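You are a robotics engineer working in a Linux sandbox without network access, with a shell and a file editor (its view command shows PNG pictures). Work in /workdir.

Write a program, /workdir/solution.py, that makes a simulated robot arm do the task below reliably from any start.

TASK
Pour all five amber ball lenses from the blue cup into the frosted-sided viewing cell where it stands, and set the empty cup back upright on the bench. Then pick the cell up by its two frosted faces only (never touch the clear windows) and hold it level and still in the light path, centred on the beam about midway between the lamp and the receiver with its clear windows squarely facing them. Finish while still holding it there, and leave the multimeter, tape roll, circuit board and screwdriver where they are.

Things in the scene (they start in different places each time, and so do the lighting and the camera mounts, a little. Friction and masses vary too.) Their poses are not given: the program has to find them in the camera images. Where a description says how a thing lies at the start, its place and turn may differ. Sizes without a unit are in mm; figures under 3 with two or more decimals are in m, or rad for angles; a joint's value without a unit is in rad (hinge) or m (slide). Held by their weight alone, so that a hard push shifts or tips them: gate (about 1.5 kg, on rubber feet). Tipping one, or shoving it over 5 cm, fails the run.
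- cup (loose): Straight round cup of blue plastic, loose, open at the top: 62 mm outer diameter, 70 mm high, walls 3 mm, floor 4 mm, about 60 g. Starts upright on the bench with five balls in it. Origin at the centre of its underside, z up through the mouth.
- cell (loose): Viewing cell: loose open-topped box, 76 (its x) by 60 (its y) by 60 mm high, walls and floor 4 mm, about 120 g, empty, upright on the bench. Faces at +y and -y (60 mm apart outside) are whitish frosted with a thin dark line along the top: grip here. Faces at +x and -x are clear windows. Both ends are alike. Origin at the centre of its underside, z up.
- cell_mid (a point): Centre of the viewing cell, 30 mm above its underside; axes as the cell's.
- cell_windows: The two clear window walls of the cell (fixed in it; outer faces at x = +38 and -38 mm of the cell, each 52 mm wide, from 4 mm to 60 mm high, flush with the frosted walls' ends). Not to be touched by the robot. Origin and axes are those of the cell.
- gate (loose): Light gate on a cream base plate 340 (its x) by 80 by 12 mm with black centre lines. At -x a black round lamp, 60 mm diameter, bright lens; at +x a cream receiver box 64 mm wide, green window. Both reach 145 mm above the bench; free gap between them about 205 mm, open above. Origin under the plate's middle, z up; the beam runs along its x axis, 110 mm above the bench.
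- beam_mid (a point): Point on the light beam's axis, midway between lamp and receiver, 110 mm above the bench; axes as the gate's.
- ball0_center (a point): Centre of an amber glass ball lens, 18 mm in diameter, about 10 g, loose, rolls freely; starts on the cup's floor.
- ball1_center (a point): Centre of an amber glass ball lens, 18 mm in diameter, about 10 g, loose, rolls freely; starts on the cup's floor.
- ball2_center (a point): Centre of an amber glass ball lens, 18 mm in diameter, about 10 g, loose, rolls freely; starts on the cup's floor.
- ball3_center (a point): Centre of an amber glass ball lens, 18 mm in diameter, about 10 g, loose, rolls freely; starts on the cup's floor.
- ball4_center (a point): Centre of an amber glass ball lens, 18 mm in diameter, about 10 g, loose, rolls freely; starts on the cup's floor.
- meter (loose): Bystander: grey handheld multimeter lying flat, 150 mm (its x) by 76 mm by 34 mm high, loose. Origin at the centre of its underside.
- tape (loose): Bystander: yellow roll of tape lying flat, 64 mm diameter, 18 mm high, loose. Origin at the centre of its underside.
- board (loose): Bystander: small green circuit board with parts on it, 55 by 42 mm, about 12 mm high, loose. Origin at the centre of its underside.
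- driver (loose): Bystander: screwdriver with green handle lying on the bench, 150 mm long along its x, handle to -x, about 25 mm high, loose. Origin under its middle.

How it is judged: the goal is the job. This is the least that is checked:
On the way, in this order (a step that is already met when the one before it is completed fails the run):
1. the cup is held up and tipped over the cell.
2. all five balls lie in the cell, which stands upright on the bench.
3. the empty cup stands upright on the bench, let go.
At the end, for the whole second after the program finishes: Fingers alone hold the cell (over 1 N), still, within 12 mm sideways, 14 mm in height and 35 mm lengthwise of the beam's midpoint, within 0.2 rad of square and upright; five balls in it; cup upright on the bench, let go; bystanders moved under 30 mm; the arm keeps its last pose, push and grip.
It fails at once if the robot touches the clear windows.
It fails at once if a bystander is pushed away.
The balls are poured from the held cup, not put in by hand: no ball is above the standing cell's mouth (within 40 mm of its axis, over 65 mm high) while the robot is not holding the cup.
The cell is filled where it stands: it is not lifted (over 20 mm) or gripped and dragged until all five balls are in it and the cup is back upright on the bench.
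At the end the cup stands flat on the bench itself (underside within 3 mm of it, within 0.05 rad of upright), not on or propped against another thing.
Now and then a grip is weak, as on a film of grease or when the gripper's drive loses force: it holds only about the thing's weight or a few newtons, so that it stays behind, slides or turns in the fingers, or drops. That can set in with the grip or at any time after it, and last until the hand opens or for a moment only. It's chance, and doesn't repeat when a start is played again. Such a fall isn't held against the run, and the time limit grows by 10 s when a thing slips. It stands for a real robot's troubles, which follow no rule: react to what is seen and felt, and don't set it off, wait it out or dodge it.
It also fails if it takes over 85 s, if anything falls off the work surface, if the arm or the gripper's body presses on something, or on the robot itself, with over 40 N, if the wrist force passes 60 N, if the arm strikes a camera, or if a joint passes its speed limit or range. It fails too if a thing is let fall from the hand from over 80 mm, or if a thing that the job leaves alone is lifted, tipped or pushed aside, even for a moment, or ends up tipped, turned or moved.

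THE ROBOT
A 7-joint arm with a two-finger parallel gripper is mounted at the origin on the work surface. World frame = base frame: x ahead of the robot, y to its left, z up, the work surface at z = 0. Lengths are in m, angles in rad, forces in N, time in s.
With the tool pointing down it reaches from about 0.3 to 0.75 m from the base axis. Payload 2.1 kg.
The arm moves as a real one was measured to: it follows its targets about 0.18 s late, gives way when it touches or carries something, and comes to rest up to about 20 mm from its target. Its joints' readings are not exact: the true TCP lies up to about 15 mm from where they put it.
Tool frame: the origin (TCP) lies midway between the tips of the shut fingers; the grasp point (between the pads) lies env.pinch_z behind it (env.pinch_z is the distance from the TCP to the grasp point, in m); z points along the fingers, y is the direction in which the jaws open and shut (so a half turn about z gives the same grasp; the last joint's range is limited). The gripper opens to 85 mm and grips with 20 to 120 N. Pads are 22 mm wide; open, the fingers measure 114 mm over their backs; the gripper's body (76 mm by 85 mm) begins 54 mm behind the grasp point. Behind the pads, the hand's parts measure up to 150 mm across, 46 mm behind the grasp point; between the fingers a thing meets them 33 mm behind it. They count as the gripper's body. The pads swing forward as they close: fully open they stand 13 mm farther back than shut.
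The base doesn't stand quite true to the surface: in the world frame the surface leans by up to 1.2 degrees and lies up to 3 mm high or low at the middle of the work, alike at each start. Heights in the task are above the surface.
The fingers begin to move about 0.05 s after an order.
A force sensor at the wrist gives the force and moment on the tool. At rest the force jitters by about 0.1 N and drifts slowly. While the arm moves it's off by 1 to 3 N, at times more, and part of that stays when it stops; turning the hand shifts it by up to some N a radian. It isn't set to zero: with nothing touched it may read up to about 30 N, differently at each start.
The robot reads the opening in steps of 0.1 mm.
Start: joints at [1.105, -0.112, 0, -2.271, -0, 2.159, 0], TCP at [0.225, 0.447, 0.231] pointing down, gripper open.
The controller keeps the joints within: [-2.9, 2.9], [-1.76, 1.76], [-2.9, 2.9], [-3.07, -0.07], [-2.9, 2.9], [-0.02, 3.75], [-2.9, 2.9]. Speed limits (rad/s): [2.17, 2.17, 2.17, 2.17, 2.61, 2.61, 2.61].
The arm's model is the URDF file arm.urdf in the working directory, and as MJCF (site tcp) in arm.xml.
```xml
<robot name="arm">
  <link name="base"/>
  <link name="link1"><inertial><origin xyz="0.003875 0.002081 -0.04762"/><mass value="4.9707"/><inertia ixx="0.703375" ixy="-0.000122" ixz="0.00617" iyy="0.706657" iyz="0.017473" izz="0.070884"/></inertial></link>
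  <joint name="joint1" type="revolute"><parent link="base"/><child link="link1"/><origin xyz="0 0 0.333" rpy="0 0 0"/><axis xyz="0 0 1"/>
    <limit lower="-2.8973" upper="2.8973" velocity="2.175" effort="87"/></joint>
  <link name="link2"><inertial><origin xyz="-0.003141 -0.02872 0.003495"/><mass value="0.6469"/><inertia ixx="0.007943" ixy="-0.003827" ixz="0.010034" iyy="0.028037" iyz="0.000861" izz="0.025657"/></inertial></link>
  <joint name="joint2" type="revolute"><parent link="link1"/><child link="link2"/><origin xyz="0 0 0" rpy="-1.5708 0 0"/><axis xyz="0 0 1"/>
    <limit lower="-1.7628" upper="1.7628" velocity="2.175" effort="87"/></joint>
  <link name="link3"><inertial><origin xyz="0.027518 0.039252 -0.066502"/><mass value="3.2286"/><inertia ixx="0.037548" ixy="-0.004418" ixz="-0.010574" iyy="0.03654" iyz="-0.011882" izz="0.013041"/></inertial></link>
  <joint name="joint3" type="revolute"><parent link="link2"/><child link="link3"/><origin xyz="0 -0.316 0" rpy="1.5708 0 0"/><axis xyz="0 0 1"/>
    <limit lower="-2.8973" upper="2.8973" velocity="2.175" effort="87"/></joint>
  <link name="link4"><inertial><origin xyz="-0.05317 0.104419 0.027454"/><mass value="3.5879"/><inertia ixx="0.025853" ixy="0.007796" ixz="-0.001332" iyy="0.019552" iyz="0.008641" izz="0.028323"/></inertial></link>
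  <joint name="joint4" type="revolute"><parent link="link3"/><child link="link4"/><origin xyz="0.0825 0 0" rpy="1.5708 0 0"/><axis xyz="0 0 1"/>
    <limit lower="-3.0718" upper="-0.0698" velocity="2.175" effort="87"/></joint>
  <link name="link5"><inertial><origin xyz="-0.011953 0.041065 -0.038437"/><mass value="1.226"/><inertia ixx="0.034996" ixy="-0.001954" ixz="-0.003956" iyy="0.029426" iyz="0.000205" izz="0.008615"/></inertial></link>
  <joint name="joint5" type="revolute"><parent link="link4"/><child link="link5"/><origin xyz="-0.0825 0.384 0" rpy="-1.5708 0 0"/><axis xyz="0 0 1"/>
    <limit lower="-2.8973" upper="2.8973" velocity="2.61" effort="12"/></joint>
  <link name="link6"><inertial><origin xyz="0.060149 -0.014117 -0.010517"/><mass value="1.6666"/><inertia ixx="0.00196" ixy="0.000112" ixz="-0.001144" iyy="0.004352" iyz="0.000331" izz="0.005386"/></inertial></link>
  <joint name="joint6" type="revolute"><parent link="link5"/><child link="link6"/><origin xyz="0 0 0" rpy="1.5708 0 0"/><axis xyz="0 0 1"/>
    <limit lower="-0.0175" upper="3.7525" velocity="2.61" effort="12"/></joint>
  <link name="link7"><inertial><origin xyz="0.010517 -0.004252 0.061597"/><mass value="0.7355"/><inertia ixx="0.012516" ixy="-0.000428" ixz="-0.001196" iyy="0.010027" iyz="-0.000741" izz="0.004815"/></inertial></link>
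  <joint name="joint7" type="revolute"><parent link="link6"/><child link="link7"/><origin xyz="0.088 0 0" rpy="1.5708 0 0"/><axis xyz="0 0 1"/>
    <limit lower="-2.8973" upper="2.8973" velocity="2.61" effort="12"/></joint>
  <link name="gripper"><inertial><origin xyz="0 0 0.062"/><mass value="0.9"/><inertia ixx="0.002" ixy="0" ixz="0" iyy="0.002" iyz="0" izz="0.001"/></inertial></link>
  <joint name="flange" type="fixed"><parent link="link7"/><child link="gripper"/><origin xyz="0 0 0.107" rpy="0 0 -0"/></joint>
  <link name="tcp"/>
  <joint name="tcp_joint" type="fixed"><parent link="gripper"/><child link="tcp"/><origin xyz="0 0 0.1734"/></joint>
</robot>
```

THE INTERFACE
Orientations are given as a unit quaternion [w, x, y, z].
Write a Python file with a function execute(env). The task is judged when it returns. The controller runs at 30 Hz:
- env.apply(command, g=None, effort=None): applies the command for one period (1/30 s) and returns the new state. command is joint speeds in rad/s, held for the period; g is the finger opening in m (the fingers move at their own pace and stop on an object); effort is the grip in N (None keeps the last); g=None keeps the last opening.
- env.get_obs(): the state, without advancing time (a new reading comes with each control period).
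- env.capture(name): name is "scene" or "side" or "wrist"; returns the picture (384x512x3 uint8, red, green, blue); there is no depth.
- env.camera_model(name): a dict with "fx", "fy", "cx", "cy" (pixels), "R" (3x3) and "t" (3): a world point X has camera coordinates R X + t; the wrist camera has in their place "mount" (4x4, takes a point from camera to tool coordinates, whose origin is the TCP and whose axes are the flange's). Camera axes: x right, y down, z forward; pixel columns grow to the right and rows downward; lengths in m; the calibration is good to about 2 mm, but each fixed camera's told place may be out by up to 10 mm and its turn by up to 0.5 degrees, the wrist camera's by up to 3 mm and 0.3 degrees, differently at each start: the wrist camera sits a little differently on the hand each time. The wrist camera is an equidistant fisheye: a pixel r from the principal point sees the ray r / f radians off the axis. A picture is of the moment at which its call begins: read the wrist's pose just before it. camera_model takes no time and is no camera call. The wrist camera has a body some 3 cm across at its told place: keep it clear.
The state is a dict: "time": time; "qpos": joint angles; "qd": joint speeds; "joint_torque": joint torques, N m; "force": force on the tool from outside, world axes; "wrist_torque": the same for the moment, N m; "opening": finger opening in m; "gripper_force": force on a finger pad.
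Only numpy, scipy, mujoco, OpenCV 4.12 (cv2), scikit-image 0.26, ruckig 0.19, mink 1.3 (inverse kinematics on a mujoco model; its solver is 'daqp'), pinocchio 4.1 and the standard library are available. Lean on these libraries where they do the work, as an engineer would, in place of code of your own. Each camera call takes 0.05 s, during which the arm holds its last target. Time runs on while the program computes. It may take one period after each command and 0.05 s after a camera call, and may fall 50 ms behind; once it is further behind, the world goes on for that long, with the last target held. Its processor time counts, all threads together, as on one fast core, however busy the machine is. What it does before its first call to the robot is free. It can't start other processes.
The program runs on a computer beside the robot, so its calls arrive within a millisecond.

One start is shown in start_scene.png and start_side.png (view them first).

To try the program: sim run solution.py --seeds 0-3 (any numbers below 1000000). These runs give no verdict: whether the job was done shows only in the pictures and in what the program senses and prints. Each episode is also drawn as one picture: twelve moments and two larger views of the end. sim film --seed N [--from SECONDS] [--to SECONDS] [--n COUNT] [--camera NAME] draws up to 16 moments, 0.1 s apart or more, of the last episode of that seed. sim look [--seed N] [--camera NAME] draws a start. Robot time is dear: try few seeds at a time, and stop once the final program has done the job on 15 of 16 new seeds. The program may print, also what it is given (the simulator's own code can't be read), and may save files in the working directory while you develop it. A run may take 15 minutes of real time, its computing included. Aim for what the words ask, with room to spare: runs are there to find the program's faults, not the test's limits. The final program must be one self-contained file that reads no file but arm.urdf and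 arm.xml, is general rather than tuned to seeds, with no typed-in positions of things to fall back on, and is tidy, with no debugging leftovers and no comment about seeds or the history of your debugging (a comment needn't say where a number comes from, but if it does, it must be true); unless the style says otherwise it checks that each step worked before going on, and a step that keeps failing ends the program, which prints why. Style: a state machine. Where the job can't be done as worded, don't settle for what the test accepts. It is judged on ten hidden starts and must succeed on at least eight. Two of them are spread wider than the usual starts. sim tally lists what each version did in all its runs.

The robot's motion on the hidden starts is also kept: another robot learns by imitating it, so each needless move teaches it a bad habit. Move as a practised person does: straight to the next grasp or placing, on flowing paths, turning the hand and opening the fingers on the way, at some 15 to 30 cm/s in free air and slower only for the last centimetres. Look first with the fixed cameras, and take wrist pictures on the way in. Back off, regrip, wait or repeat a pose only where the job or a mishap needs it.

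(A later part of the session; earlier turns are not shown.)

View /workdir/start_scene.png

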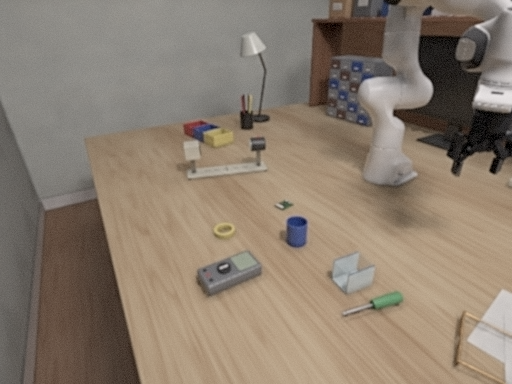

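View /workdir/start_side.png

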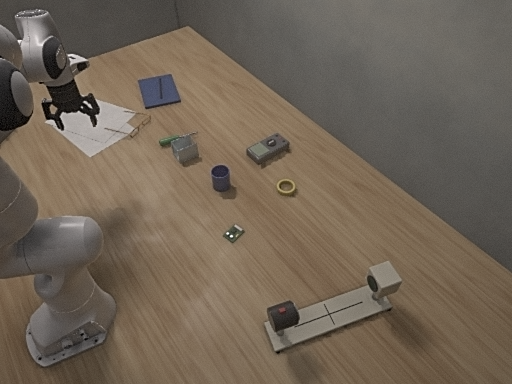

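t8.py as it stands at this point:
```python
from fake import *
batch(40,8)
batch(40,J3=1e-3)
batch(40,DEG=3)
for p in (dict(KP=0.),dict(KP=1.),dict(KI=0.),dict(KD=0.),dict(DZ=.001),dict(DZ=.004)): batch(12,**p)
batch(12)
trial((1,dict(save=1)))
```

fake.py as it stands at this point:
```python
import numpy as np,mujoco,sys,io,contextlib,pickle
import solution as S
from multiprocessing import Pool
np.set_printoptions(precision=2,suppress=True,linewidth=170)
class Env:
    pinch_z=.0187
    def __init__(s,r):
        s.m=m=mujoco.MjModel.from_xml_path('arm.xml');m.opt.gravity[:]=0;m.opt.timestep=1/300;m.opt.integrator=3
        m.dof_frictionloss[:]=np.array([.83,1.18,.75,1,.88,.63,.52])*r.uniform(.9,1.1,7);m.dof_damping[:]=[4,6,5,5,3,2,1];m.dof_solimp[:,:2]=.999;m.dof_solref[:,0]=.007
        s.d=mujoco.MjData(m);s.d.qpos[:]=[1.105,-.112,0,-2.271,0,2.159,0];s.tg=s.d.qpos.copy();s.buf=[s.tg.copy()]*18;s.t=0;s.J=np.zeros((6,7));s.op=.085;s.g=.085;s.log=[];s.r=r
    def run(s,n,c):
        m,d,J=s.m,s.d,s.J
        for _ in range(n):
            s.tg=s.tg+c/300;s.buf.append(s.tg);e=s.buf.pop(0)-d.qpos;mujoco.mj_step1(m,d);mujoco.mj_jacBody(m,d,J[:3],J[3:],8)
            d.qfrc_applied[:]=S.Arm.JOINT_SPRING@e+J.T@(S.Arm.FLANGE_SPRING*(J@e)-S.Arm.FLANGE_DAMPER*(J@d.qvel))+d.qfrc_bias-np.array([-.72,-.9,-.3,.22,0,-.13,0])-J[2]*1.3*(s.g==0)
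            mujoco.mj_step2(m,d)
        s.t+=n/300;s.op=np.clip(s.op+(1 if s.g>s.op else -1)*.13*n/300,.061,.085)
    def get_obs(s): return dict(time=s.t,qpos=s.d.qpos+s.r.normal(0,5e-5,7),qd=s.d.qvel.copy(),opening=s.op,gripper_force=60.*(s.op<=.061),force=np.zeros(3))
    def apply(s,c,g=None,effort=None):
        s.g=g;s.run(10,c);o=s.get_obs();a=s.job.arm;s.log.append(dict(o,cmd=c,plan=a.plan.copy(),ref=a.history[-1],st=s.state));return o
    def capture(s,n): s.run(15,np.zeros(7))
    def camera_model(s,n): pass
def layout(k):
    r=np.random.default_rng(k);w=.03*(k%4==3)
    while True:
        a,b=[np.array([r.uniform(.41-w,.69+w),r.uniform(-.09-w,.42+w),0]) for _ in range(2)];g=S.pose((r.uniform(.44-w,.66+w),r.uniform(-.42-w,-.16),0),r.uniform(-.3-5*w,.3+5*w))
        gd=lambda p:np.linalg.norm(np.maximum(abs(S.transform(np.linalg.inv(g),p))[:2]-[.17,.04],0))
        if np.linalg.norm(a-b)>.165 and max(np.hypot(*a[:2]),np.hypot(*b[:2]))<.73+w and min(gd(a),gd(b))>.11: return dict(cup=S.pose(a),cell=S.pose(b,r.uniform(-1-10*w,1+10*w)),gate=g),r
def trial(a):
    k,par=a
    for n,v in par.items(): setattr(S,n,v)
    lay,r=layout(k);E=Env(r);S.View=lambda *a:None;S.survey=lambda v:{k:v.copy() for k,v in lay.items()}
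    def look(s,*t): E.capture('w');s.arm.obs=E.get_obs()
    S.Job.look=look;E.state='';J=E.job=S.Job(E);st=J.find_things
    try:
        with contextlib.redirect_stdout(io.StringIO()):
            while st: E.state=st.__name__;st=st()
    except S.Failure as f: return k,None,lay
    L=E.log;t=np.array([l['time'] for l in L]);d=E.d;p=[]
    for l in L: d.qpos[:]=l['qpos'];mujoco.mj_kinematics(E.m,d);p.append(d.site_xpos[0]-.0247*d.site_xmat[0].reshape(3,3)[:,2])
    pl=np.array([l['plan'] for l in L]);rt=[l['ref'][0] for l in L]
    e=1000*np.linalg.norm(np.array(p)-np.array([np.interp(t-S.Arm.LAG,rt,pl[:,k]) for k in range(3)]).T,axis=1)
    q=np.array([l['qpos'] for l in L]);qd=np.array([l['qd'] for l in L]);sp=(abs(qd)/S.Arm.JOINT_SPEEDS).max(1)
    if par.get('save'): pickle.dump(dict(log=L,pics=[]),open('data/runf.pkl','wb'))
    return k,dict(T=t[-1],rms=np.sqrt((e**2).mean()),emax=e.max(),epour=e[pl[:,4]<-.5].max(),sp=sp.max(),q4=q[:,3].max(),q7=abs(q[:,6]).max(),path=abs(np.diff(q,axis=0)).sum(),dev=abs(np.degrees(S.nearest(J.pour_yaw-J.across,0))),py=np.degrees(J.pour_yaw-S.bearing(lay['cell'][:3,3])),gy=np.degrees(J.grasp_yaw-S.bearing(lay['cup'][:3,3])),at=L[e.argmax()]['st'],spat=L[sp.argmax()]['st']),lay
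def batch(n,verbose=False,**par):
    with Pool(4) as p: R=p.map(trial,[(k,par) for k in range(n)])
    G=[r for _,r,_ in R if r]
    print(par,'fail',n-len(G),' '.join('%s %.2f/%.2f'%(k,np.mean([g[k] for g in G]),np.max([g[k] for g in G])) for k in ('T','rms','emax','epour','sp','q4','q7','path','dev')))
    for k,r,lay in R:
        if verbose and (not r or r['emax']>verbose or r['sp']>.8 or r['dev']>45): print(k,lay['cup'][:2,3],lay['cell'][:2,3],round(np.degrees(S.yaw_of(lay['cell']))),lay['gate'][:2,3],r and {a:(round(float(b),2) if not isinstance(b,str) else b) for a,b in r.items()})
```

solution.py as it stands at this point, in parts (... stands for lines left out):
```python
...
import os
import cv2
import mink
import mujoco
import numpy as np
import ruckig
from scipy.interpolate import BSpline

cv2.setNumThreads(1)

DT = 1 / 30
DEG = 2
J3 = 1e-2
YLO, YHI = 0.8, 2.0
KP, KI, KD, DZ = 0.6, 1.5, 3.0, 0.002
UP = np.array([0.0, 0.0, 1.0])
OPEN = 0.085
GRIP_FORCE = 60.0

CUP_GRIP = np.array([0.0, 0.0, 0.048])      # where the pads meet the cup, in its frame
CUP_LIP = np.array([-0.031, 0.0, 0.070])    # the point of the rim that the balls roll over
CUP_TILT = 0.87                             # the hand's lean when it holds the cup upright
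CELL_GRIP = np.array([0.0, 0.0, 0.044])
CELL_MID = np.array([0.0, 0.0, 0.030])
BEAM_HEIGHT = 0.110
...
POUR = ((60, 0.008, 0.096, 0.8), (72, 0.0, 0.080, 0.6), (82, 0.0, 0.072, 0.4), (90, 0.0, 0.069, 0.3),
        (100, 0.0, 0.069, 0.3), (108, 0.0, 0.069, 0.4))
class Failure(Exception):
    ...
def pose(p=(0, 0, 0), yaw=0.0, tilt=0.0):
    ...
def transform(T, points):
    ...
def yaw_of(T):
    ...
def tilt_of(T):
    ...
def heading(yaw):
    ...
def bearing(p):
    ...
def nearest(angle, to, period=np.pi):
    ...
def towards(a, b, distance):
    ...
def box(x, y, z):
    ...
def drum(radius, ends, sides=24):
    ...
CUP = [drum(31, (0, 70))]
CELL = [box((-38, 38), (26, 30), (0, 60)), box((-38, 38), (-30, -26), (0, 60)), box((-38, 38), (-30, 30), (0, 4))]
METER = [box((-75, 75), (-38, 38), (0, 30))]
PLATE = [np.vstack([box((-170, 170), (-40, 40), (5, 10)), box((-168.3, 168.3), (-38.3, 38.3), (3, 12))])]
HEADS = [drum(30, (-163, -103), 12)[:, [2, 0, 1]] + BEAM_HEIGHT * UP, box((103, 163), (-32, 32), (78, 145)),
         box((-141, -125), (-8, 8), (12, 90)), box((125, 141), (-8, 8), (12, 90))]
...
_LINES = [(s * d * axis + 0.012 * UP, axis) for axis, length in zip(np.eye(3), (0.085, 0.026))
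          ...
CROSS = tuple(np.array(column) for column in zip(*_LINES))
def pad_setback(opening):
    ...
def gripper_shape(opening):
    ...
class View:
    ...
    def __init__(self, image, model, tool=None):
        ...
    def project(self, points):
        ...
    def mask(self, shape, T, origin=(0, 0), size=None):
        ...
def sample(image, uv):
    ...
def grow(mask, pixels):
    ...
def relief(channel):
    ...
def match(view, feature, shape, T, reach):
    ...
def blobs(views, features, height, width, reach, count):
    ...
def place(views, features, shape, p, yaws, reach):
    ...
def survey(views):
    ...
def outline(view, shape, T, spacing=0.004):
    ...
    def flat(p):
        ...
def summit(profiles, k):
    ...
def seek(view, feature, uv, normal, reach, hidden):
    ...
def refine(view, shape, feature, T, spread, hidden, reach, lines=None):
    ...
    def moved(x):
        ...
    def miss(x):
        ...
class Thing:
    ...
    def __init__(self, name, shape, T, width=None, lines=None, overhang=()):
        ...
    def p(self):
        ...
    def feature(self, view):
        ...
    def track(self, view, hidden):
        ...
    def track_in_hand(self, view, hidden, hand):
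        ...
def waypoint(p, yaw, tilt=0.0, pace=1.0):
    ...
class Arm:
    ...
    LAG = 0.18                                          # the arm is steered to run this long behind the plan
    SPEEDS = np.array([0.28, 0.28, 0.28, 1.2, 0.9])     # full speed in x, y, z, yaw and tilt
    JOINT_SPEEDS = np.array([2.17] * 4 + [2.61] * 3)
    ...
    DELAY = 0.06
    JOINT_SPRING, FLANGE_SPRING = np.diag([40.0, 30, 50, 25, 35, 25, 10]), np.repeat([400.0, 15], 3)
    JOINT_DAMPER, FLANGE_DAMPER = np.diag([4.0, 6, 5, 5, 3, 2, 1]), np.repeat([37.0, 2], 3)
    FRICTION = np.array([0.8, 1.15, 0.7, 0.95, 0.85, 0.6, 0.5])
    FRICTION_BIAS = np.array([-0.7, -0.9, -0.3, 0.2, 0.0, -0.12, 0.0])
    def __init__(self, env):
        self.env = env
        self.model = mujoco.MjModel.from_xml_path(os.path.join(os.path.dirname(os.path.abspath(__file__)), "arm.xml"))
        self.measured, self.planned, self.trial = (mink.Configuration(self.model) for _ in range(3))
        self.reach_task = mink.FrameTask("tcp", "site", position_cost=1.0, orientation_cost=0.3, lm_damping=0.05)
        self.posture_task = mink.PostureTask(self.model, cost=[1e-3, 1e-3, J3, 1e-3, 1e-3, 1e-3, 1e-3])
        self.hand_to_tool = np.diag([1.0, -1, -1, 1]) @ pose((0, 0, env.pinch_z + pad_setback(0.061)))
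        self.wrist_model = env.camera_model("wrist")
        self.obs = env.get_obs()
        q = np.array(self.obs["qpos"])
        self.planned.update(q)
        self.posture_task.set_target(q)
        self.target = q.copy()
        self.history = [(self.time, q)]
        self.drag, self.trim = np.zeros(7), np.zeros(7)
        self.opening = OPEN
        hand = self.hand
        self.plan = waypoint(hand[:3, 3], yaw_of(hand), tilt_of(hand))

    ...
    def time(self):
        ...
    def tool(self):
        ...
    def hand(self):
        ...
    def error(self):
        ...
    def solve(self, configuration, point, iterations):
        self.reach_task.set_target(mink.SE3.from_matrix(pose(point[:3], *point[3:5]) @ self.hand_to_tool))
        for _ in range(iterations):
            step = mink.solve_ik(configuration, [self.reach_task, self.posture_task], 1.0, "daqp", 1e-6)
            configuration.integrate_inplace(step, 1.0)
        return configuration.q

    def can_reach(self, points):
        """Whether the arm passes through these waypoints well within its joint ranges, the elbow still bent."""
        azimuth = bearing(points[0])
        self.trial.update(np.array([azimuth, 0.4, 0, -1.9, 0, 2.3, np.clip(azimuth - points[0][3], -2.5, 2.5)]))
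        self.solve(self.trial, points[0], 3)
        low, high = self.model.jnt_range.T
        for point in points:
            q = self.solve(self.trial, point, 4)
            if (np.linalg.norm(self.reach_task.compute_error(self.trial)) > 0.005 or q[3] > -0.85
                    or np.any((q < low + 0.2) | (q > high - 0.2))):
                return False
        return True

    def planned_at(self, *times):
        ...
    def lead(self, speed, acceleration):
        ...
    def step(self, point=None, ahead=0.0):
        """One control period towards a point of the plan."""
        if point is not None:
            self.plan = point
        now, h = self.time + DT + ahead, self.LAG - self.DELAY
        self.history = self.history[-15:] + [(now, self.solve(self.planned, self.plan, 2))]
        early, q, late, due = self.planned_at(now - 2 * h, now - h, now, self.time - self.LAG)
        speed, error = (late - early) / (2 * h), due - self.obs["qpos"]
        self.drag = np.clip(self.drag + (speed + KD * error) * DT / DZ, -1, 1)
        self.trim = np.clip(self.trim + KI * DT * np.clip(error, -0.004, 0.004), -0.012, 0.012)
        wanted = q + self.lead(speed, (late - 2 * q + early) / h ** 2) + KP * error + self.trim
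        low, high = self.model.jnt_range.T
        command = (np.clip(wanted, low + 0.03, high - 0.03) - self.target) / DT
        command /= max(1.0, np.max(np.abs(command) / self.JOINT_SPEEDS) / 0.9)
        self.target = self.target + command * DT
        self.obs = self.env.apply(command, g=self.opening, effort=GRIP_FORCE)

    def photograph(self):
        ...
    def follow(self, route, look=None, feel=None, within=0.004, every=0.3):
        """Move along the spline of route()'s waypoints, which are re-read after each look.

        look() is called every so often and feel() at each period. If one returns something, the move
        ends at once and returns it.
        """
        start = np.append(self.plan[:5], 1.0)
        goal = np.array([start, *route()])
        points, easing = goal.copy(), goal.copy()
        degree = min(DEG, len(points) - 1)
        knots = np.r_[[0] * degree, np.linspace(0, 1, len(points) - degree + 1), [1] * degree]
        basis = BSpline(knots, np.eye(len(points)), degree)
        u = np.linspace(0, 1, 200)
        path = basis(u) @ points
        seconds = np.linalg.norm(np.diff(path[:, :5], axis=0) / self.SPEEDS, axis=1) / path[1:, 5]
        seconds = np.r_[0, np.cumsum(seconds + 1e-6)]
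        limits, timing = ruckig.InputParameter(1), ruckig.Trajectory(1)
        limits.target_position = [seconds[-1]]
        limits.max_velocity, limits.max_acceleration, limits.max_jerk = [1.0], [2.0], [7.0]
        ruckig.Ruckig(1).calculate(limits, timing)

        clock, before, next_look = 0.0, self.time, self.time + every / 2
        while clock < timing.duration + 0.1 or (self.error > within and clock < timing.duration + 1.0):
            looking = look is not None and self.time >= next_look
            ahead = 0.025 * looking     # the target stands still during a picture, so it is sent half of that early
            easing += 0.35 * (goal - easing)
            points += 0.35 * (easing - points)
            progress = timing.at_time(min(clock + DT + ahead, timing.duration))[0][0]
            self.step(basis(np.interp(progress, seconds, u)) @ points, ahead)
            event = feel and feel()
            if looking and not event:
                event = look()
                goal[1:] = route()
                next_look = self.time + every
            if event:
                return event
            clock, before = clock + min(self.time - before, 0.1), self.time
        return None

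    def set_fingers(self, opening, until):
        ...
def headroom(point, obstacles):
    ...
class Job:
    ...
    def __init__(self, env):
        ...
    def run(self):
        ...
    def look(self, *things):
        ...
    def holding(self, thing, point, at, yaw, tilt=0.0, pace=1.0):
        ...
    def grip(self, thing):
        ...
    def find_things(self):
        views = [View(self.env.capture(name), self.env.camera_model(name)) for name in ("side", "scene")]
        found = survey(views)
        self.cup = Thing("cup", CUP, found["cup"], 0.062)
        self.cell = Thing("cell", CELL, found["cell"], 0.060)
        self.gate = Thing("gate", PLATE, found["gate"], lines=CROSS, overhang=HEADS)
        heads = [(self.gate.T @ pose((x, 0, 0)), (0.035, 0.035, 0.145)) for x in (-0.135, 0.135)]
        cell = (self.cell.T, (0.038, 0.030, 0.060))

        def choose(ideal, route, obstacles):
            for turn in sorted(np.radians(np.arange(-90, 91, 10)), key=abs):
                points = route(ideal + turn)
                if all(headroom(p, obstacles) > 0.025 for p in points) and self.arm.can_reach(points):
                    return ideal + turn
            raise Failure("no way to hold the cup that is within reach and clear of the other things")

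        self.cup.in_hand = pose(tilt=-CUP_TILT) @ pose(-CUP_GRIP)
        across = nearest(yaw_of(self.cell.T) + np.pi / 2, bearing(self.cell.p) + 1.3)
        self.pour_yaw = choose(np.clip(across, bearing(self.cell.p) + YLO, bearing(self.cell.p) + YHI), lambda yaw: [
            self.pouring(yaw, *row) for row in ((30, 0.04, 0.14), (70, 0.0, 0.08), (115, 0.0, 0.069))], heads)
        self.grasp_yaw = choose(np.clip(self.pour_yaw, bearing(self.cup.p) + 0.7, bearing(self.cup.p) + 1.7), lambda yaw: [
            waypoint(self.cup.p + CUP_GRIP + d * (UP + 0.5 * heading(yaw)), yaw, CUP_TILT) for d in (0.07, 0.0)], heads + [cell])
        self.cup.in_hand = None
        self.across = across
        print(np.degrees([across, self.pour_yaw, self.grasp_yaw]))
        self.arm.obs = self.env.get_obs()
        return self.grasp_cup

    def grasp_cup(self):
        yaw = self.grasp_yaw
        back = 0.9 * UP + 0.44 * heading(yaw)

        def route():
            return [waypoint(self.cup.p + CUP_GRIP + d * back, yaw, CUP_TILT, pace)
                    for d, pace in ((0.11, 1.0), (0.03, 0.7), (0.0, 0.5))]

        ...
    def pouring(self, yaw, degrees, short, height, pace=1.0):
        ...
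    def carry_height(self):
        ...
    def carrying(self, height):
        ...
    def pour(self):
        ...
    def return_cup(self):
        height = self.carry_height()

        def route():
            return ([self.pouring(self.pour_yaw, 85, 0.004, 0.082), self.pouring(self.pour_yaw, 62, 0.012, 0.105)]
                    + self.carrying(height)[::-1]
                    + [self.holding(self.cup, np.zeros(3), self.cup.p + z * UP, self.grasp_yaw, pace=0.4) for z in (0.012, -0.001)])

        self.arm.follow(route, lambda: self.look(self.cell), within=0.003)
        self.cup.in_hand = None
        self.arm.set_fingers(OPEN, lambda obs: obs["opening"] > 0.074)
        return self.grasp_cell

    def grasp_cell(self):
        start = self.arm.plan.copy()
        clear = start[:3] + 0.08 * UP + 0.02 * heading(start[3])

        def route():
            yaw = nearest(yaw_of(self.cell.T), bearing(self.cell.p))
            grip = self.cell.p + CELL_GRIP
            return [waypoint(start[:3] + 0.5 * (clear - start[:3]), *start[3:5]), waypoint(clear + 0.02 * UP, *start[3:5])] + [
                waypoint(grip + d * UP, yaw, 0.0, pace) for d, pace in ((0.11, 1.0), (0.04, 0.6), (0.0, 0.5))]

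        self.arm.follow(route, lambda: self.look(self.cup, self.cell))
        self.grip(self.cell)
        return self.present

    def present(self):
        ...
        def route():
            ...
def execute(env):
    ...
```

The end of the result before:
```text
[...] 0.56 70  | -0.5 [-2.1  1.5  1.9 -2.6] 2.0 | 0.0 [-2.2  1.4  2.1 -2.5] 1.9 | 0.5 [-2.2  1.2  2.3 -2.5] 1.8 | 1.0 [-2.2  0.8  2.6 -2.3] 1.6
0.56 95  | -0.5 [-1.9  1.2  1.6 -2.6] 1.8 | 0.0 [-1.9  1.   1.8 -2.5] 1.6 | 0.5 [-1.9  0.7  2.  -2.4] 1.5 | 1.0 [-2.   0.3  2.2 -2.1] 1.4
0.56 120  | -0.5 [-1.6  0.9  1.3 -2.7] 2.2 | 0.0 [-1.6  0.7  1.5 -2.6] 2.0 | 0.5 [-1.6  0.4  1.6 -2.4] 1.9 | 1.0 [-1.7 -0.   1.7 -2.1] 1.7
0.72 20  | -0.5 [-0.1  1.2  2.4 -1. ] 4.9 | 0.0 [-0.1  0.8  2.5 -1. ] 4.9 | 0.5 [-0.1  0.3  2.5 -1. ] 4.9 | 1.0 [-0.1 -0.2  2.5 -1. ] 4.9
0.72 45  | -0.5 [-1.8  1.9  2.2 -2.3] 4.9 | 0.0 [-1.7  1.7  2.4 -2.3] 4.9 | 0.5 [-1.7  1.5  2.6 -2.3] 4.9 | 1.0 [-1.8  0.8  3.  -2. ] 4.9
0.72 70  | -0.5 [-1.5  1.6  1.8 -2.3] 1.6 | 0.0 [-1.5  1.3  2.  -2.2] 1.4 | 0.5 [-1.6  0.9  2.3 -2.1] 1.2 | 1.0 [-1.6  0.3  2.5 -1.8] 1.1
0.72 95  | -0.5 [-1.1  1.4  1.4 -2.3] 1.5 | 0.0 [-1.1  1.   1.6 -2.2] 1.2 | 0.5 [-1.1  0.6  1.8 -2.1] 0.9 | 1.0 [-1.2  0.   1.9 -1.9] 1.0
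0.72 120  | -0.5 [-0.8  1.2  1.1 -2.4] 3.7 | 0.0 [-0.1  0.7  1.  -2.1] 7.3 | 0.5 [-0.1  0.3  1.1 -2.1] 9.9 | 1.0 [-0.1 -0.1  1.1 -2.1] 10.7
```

```bash
cd /workdir; python - <<'E'
s=open('solution.py').read()
a=s.index("        def choose(ideal");b=s.index("        self.cup.in_hand = None\n        self.across")
s=s[:a]+'''        def choose(ideal, route, obstacles):
            for turn in sorted(np.radians(np.arange(-70, 71, 10)), key=abs):
                points = route(ideal + turn)
                if all(headroom(p, obstacles) > 0.02 for p in points) and self.arm.can_reach(points):
                    return ideal + turn

        across = nearest(yaw_of(self.cell.T) + np.pi / 2, bearing(self.cell.p) + 1.4)
        for self.lean in (0.95, 0.82, 1.05, 0.7):
            self.cup.in_hand = pose(tilt=-self.lean) @ pose(-CUP_GRIP)
            self.pour_yaw = choose(np.clip(across, bearing(self.cell.p) + YLO, bearing(self.cell.p) + YHI), lambda yaw: [
                self.pouring(yaw, *row) for row in ((30, 0.04, 0.14), (70, 0.0, 0.08), (110, 0.0, 0.069))], heads)
            if self.pour_yaw is None:
                continue
            self.grasp_yaw = choose(np.clip(self.pour_yaw, bearing(self.cup.p) + 0.9, bearing(self.cup.p) + 1.7), lambda yaw: [
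                waypoint(self.cup.p + CUP_GRIP + d * (UP + 0.5 * heading(yaw)), yaw, self.lean) for d in (0.07, 0.0)], heads + [cell])
            if self.grasp_yaw is not None:
                break
        else:
            raise Failure("no way to hold the cup that is within reach and clear of the other things")
'''+s[b:]
s=s.replace("yaw, CUP_TILT, pace)","yaw, self.lean, pace)").replace("(q < low + 0.2) | (q > high - 0.2)","(q < low + 0.15) | (q > high - 0.15)").replace("YLO, YHI = 0.8, 2.0","YLO, YHI = 0.9, 2.0")
s=s.replace("""            return [waypoint(start[:3] + 0.5 * (clear - start[:3]), *start[3:5]), waypoint(clear + 0.02 * UP, *start[3:5])] + [""","""            return [waypoint(p, start[3] + k * (yaw - start[3]), (1 - 1.5 * k) * start[4])
                    for p, k in ((clear, 0.12), (towards(clear, grip, 0.06) + 0.025 * UP, 0.35))] + [""").replace("clear = start[:3] + 0.08 * UP + 0.02 * heading(start[3])","clear = start[:3] + 0.075 * UP")
s=s.replace("clock, before, next_look = 0.0, self.time, self.time + every / 2","clock, rate, before, next_look = 0.0, 1.0, self.time, self.time + every / 2")
s=s.replace("min(clock + DT + ahead, timing.duration)","min(clock + rate * (DT + ahead), timing.duration)")
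s=s.replace("            clock, before = clock + min(self.time - before, 0.1), self.time\n","""            clock, before = clock + rate * min(self.time - before, 0.1), self.time
            (t0, q0), (t1, q1) = self.history[-2:]
            rush = np.max(np.abs(q1 - q0) / self.JOINT_SPEEDS) / (t1 - t0) / 0.55
            rate += 0.3 * (rate / max(rush, rate) - rate)
""")
open('solution.py','w').write(s)
E
sed -i "s/at=L\[e.argmax/lean=J.lean,at=L[e.argmax/; s/'path','dev')/'path','dev','lean')/" fake.py
cat > t8.py <<'E'
from fake import *
batch(120,7)
for p in (dict(KP=0.3),dict(KP=.3,KI=3.),dict(KI=3.),dict(KD=6.),dict(DZ=.0015),dict()): batch(16,**p)
trial((0,dict(save=1)))
E
time python t8.py; python show.py f 0 99
```

View /workdir/m.png

```text
Still running in the background as job /tmp/bash_jobs.1000/80a884173996 (pid 18410).
```

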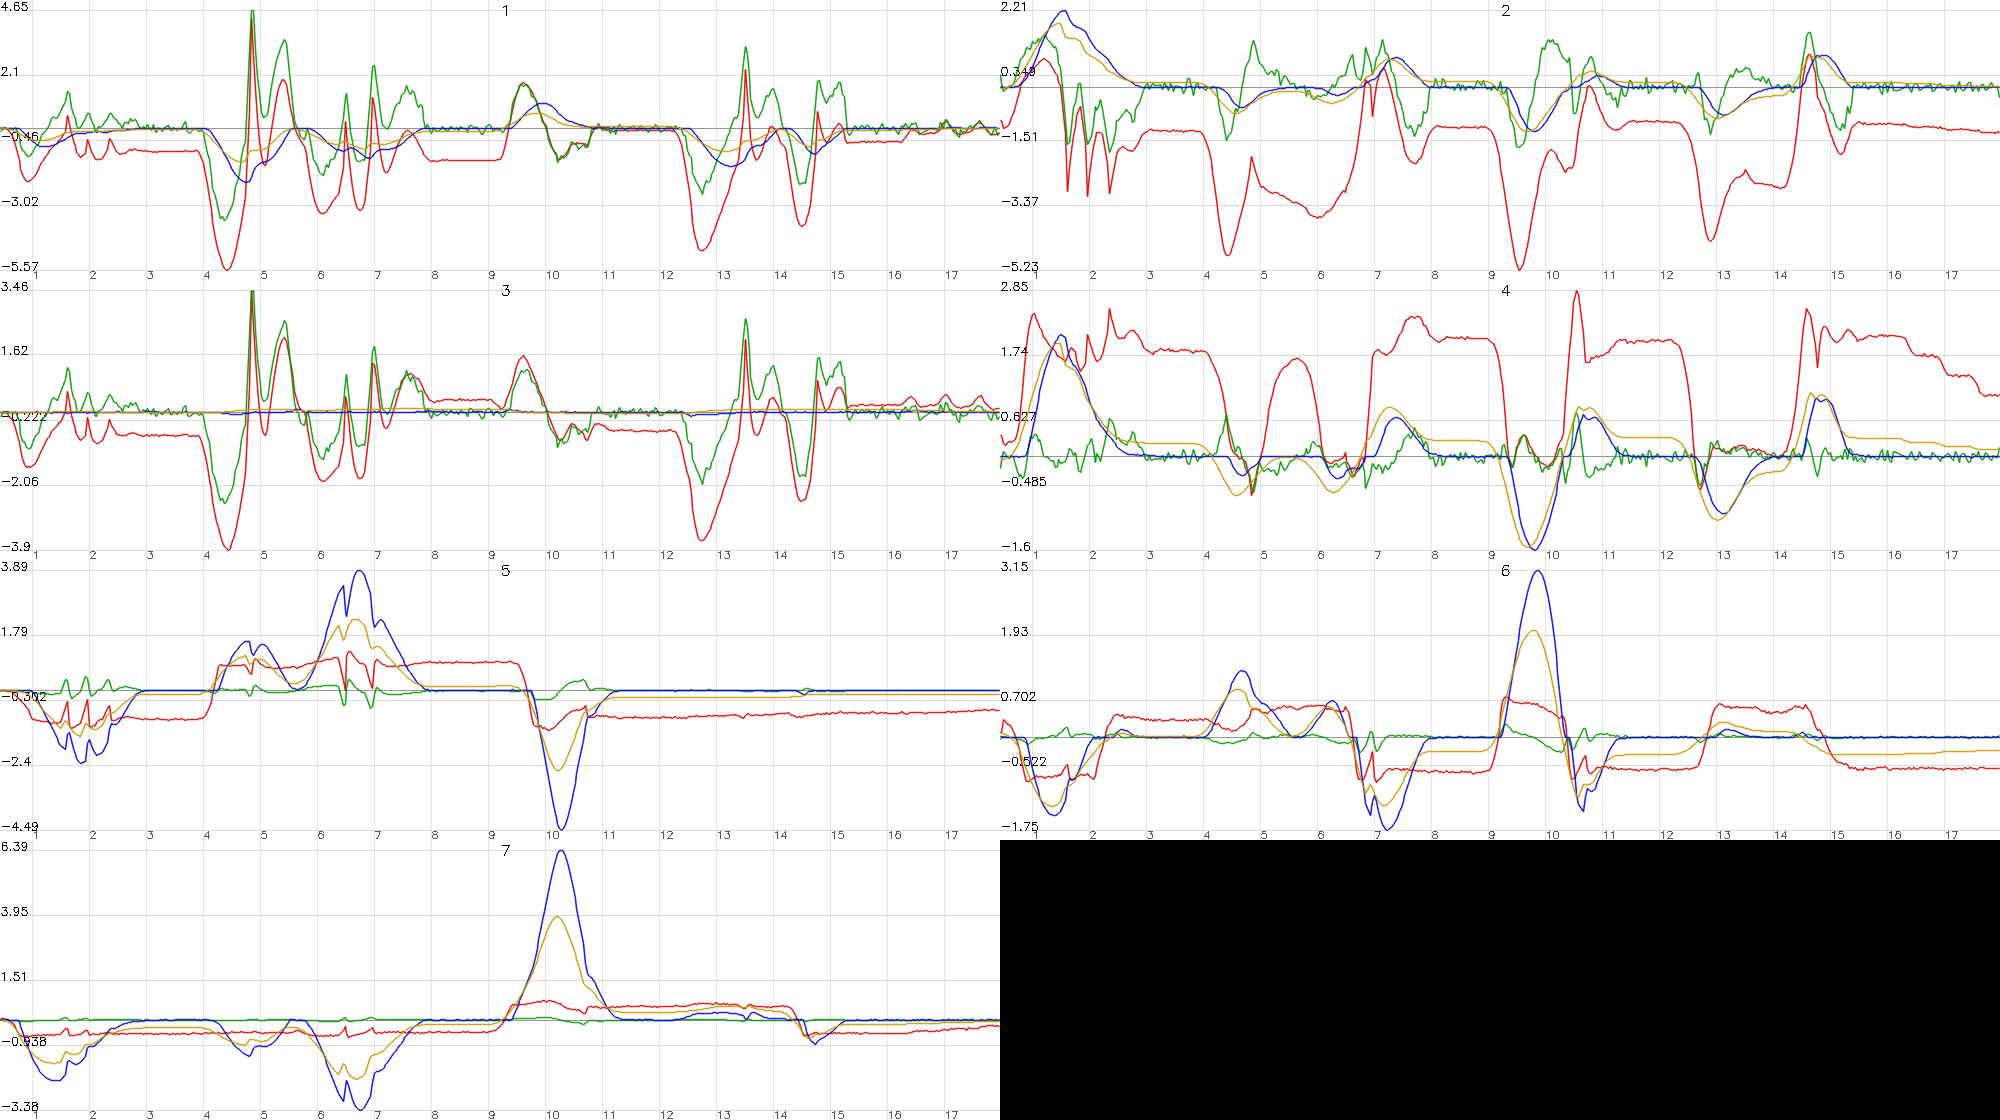

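```bash
cd /workdir; kill -- -$(cat /tmp/bash_jobs.1000/80a884173996/pid); python - <<'E'
s=open('solution.py').read()
s=s.replace("rate += 0.3 * (rate / max(rush, rate) - rate)","rate += 0.3 * (max(0.3, rate / max(rush, rate)) - rate)")
s=s.replace("        self.measured, self.planned, self.trial =","        self.model.jnt_range[3, 1] = -0.5       # never quite straighten the elbow\n        self.measured, self.planned, self.trial =")
s=s.replace("low, high = self.model.jnt_range.T\n        command","low, high = self.ranges\n        command").replace("        self.model.jnt_range[3, 1]","        self.ranges = self.model.jnt_range.T.copy()\n        self.model.jnt_range[3, 1]")
s=s.replace('"daqp", 1e-6)','"daqp", 1e-5, limits=self.limits)').replace("        self.reach_task = ","        self.limits = [mink.ConfigurationLimit(self.model)]\n        self.reach_task = ")
open('solution.py','w').write(s)
E
time timeout 300 python t8.py; python show.py f 0 99
```

View /workdir/m.png

```text
{} fail 0 T 20.52/24.70 rms 1.32/1.71 emax 4.18/7.98 epour 2.20/3.37 sp 0.60/0.72 q4 -1.29/-0.48 q7 2.46/2.73 path 29.44/38.17 dev 17.87/69.62 lean 0.95/0.95
3 [0.41 0.01] [0.65 0.21] -51 [ 0.44 -0.32] {'T': 21.65, 'rms': 1.23, 'emax': 3.48, 'epour': 2.15, 'sp': 0.54, 'q4': -1.41, 'q7': 2.24, 'path': 28.65, 'dev': 50.24, 'py': 71.57, 'gy': 87.46, 'lean': 0.95, 'at': 'present', 'spat': 'return_cup'}
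37 [0.61 0.25] [0.43 0.27] -50 [ 0.51 -0.3 ] {'T': 20.83, 'rms': 1.3, 'emax': 3.6, 'epour': 1.84, 'sp': 0.68, 'q4': -0.99, 'q7': 2.53, 'path': 35.46, 'dev': 53.49, 'py': 61.57, 'gy': 71.41, 'lean': 0.95, 'at': 'return_cup', 'spat': 'return_cup'}
42 [0.51 0.41] [0.66 0.31] -40 [ 0.48 -0.3 ] {'T': 20.03, 'rms': 1.41, 'emax': 4.77, 'epour': 2.09, 'sp': 0.44, 'q4': -0.76, 'q7': 2.16, 'path': 27.93, 'dev': 56.12, 'py': 81.57, 'gy': 68.01, 'lean': 0.95, 'at': 'return_cup', 'spat': 'return_cup'}
43 [ 0.6 -0.1] [0.39 0.36] -35 [ 0.57 -0.38] {'T': 24.7, 'rms': 1.25, 'emax': 3.94, 'epour': 1.96, 'sp': 0.66, 'q4': -1.61, 'q7': 2.5, 'path': 34.12, 'dev': 49.58, 'py': 61.57, 'gy': 97.4, 'lean': 0.95, 'at': 'grasp_cell', 'spat': 'return_cup'}
45 [0.68 0.15] [0.64 0.35] -44 [ 0.58 -0.41] {'T': 22.25, 'rms': 1.29, 'emax': 3.77, 'epour': 2.2, 'sp': 0.5, 'q4': -0.75, 'q7': 2.16, 'path': 29.71, 'dev': 64.0, 'py': 81.57, 'gy': 107.4, 'lean': 0.95, 'at': 'present', 'spat': 'grasp_cell'}
50 [0.57 0.12] [0.48 0.41] -45 [ 0.53 -0.33] {'T': 22.52, 'rms': 1.21, 'emax': 3.77, 'epour': 1.76, 'sp': 0.58, 'q4': -1.61, 'q7': 2.33, 'path': 28.95, 'dev': 66.55, 'py': 71.57, 'gy': 97.4, 'lean': 0.95, 'at': 'present', 'spat': 'return_cup'}
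53 [0.46 0.31] [0.66 0.27] -48 [ 0.46 -0.21] {'T': 20.08, 'rms': 1.48, 'emax': 5.34, 'epour': 2.31, 'sp': 0.45, 'q4': -1.38, 'q7': 2.19, 'path': 25.29, 'dev': 61.74, 'py': 81.57, 'gy': 69.98, 'lean': 0.95, 'at': 'return_cup', 'spat': 'return_cup'}
71 [0.47 0.18] [0.64 0.24] -44 [ 0.47 -0.44] {'T': 20.75, 'rms': 1.33, 'emax': 4.27, 'epour': 2.14, 'sp': 0.54, 'q4': -1.43, 'q7': 2.24, 'path': 26.49, 'dev': 46.78, 'py': 71.57, 'gy': 71.11, 'lean': 0.95, 'at': 'return_cup', 'spat': 'return_cup'}
73 [0.55 0.06] [0.49 0.41] -38 [ 0.49 -0.41] {'T': 23.2, 'rms': 1.22, 'emax': 3.32, 'epour': 1.69, 'sp': 0.58, 'q4': -1.62, 'q7': 2.33, 'path': 30.49, 'dev': 59.65, 'py': 71.57, 'gy': 97.4, 'lean': 0.95, 'at': 'present', 'spat': 'return_cup'}
81 [0.53 0.02] [0.67 0.22] -46 [ 0.54 -0.29] {'T': 21.32, 'rms': 1.31, 'emax': 3.36, 'epour': 2.53, 'sp': 0.47, 'q4': -1.44, 'q7': 2.22, 'path': 26.56, 'dev': 56.1, 'py': 81.57, 'gy': 97.4, 'lean': 0.95, 'at': 'return_cup', 'spat': 'grasp_cell'}
86 [0.65 0.07] [0.45 0.37] -38 [ 0.61 -0.19] {'T': 22.67, 'rms': 1.21, 'emax': 3.69, 'epour': 1.8, 'sp': 0.64, 'q4': -1.39, 'q7': 2.42, 'path': 29.53, 'dev': 59.29, 'py': 71.57, 'gy': 97.4, 'lean': 0.95, 'at': 'present', 'spat': 'return_cup'}
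95 [0.56 0.4 ] [0.46 0.1 ] 41 [ 0.52 -0.31] {'T': 19.95, 'rms': 1.37, 'emax': 7.42, 'epour': 1.82, 'sp': 0.69, 'q4': -1.04, 'q7': 2.63, 'path': 33.08, 'dev': 14.88, 'py': 104.59, 'gy': 81.2, 'lean': 0.95, 'at': 'pour', 'spat': 'return_cup'}
96 [0.67 0.22] [ 0.53 -0.01] -56 [ 0.56 -0.25] {'T': 20.42, 'rms': 1.71, 'emax': 7.98, 'epour': 2.41, 'sp': 0.72, 'q4': -0.48, 'q7': 2.51, 'path': 35.64, 'dev': 26.42, 'py': 61.57, 'gy': 81.57, 'lean': 0.95, 'at': 'grasp_cell', 'spat': 'grasp_cell'}
97 [0.6  0.13] [0.56 0.41] -52 [ 0.48 -0.23] {'T': 22.1, 'rms': 1.26, 'emax': 3.56, 'epour': 2.03, 'sp': 0.54, 'q4': -1.31, 'q7': 2.23, 'path': 28.66, 'dev': 69.62, 'py': 71.57, 'gy': 95.64, 'lean': 0.95, 'at': 'present', 'spat': 'return_cup'}
115 [0.39 0.39] [0.47 0.18] -68 [ 0.45 -0.25] {'T': 20.05, 'rms': 1.26, 'emax': 4.35, 'epour': 2.74, 'sp': 0.67, 'q4': -1.27, 'q7': 2.57, 'path': 32.87, 'dev': 50.1, 'py': 51.57, 'gy': 51.57, 'lean': 0.95, 'at': 'return_cup', 'spat': 'return_cup'}
{'KP': 0.3} fail 0 T 20.37/21.65 rms 1.25/1.38 emax 3.80/5.29 epour 2.00/3.23 sp 0.59/0.69 q4 -1.15/-0.66 q7 2.42/2.69 path 29.70/36.51 dev 21.74/50.24 lean 0.95/0.95
{'KP': 0.3, 'KI': 3.0} fail 0 T 20.37/21.65 rms 1.28/1.43 emax 3.73/5.49 epour 2.18/3.25 sp 0.59/0.69 q4 -1.15/-0.66 q7 2.42/2.69 path 29.74/36.55 dev 21.74/50.24 lean 0.95/0.95
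{'KI': 3.0} fail 0 T 20.39/21.65 rms 1.40/1.55 emax 4.09/5.49 epour 2.38/3.24 sp 0.59/0.70 q4 -1.15/-0.66 q7 2.42/2.69 path 29.78/36.58 dev 21.74/50.24 lean 0.95/0.95
{'KD': 6.0} fail 0 T 20.38/21.65 rms 1.31/1.48 emax 4.13/5.41 epour 2.03/3.13 sp 0.59/0.70 q4 -1.15/-0.66 q7 2.42/2.69 path 29.75/36.56 dev 21.74/50.24 lean 0.95/0.95
{'DZ': 0.0015} fail 0 T 20.38/21.65 rms 1.26/1.38 emax 4.01/5.15 epour 1.82/2.76 sp 0.59/0.70 q4 -1.15/-0.66 q7 2.42/2.69 path 29.73/36.54 dev 21.74/50.24 lean 0.95/0.95
{} fail 0 T 20.38/21.65 rms 1.31/1.43 emax 4.02/5.35 epour 2.18/3.20 sp 0.59/0.70 q4 -1.15/-0.66 q7 2.42/2.69 path 29.74/36.56 dev 21.74/50.24 lean 0.95/0.95

real	0m16.710s
user	1m0.495s
sys	0m0.629s
```

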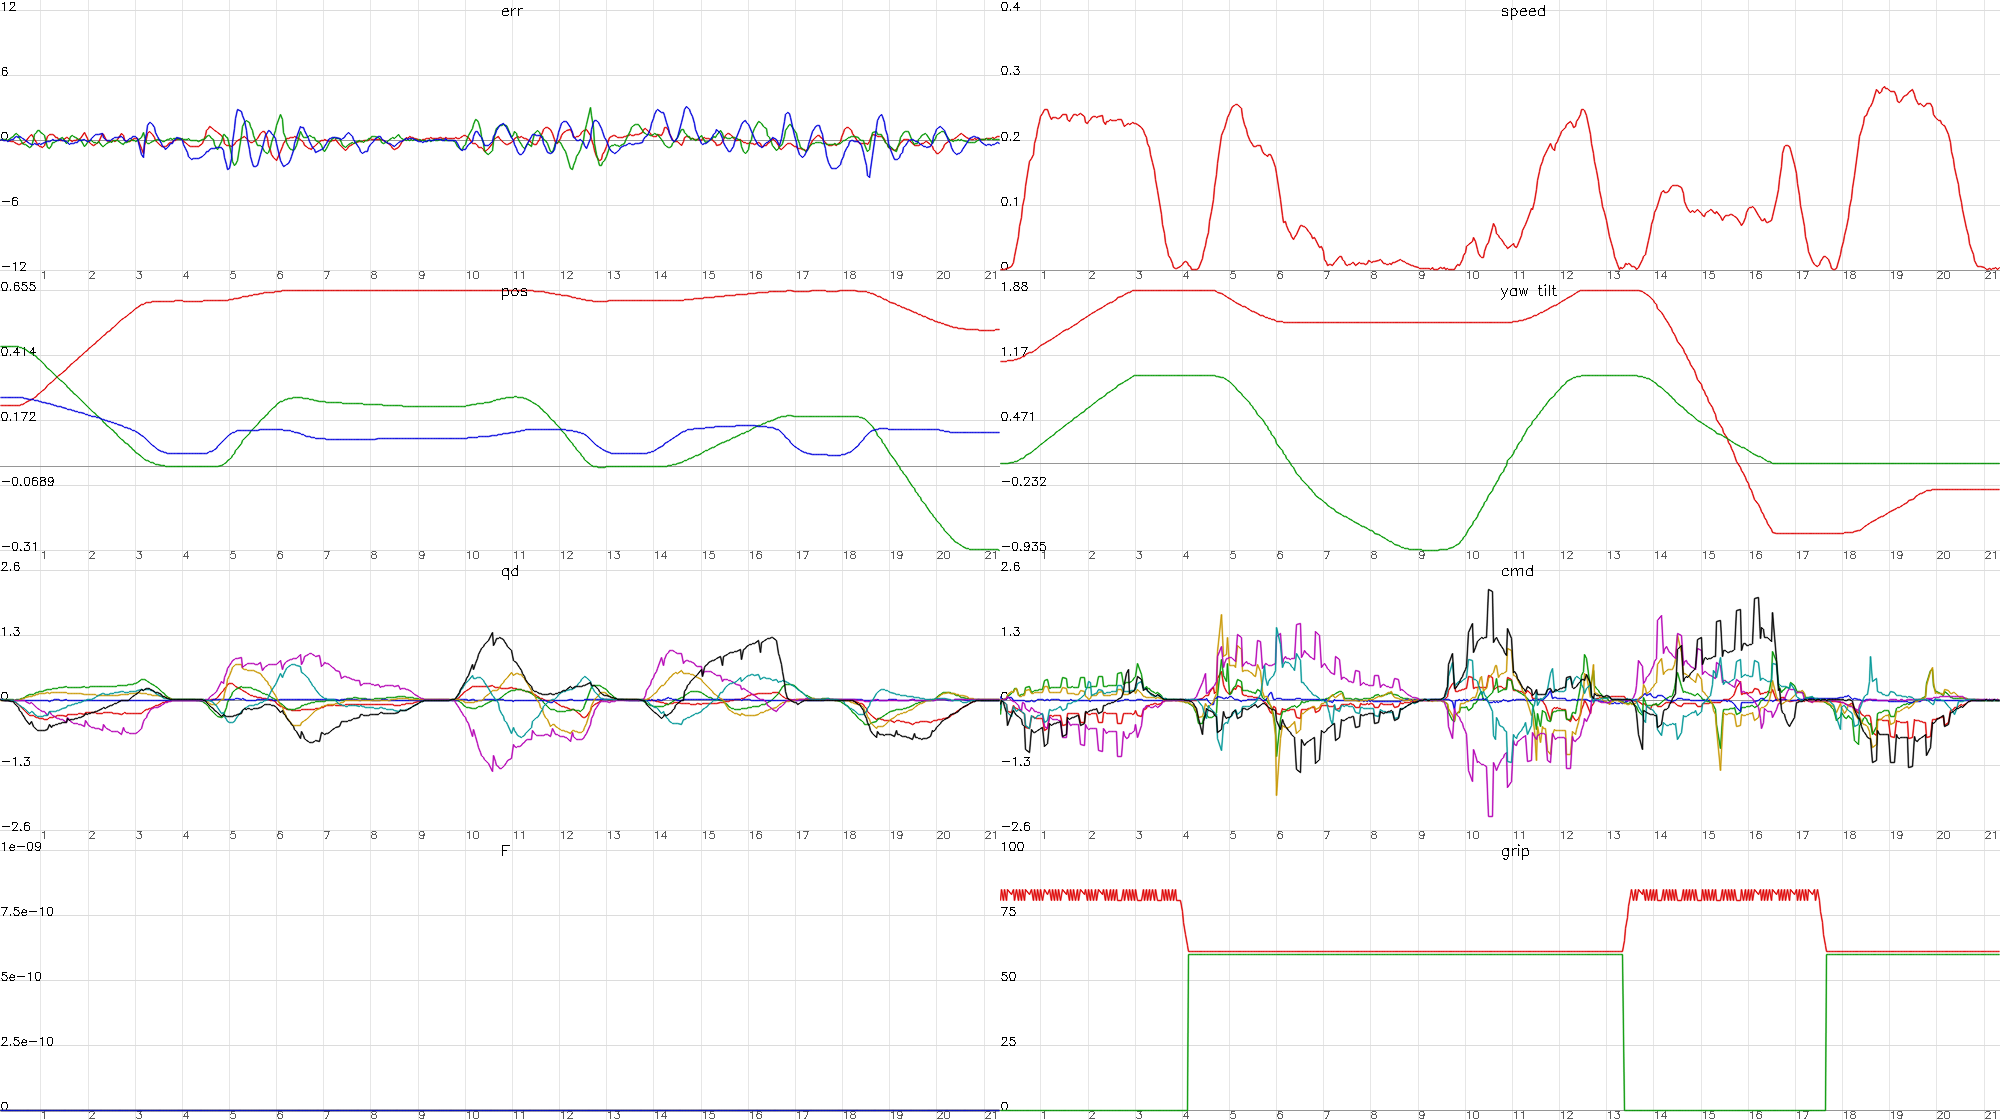

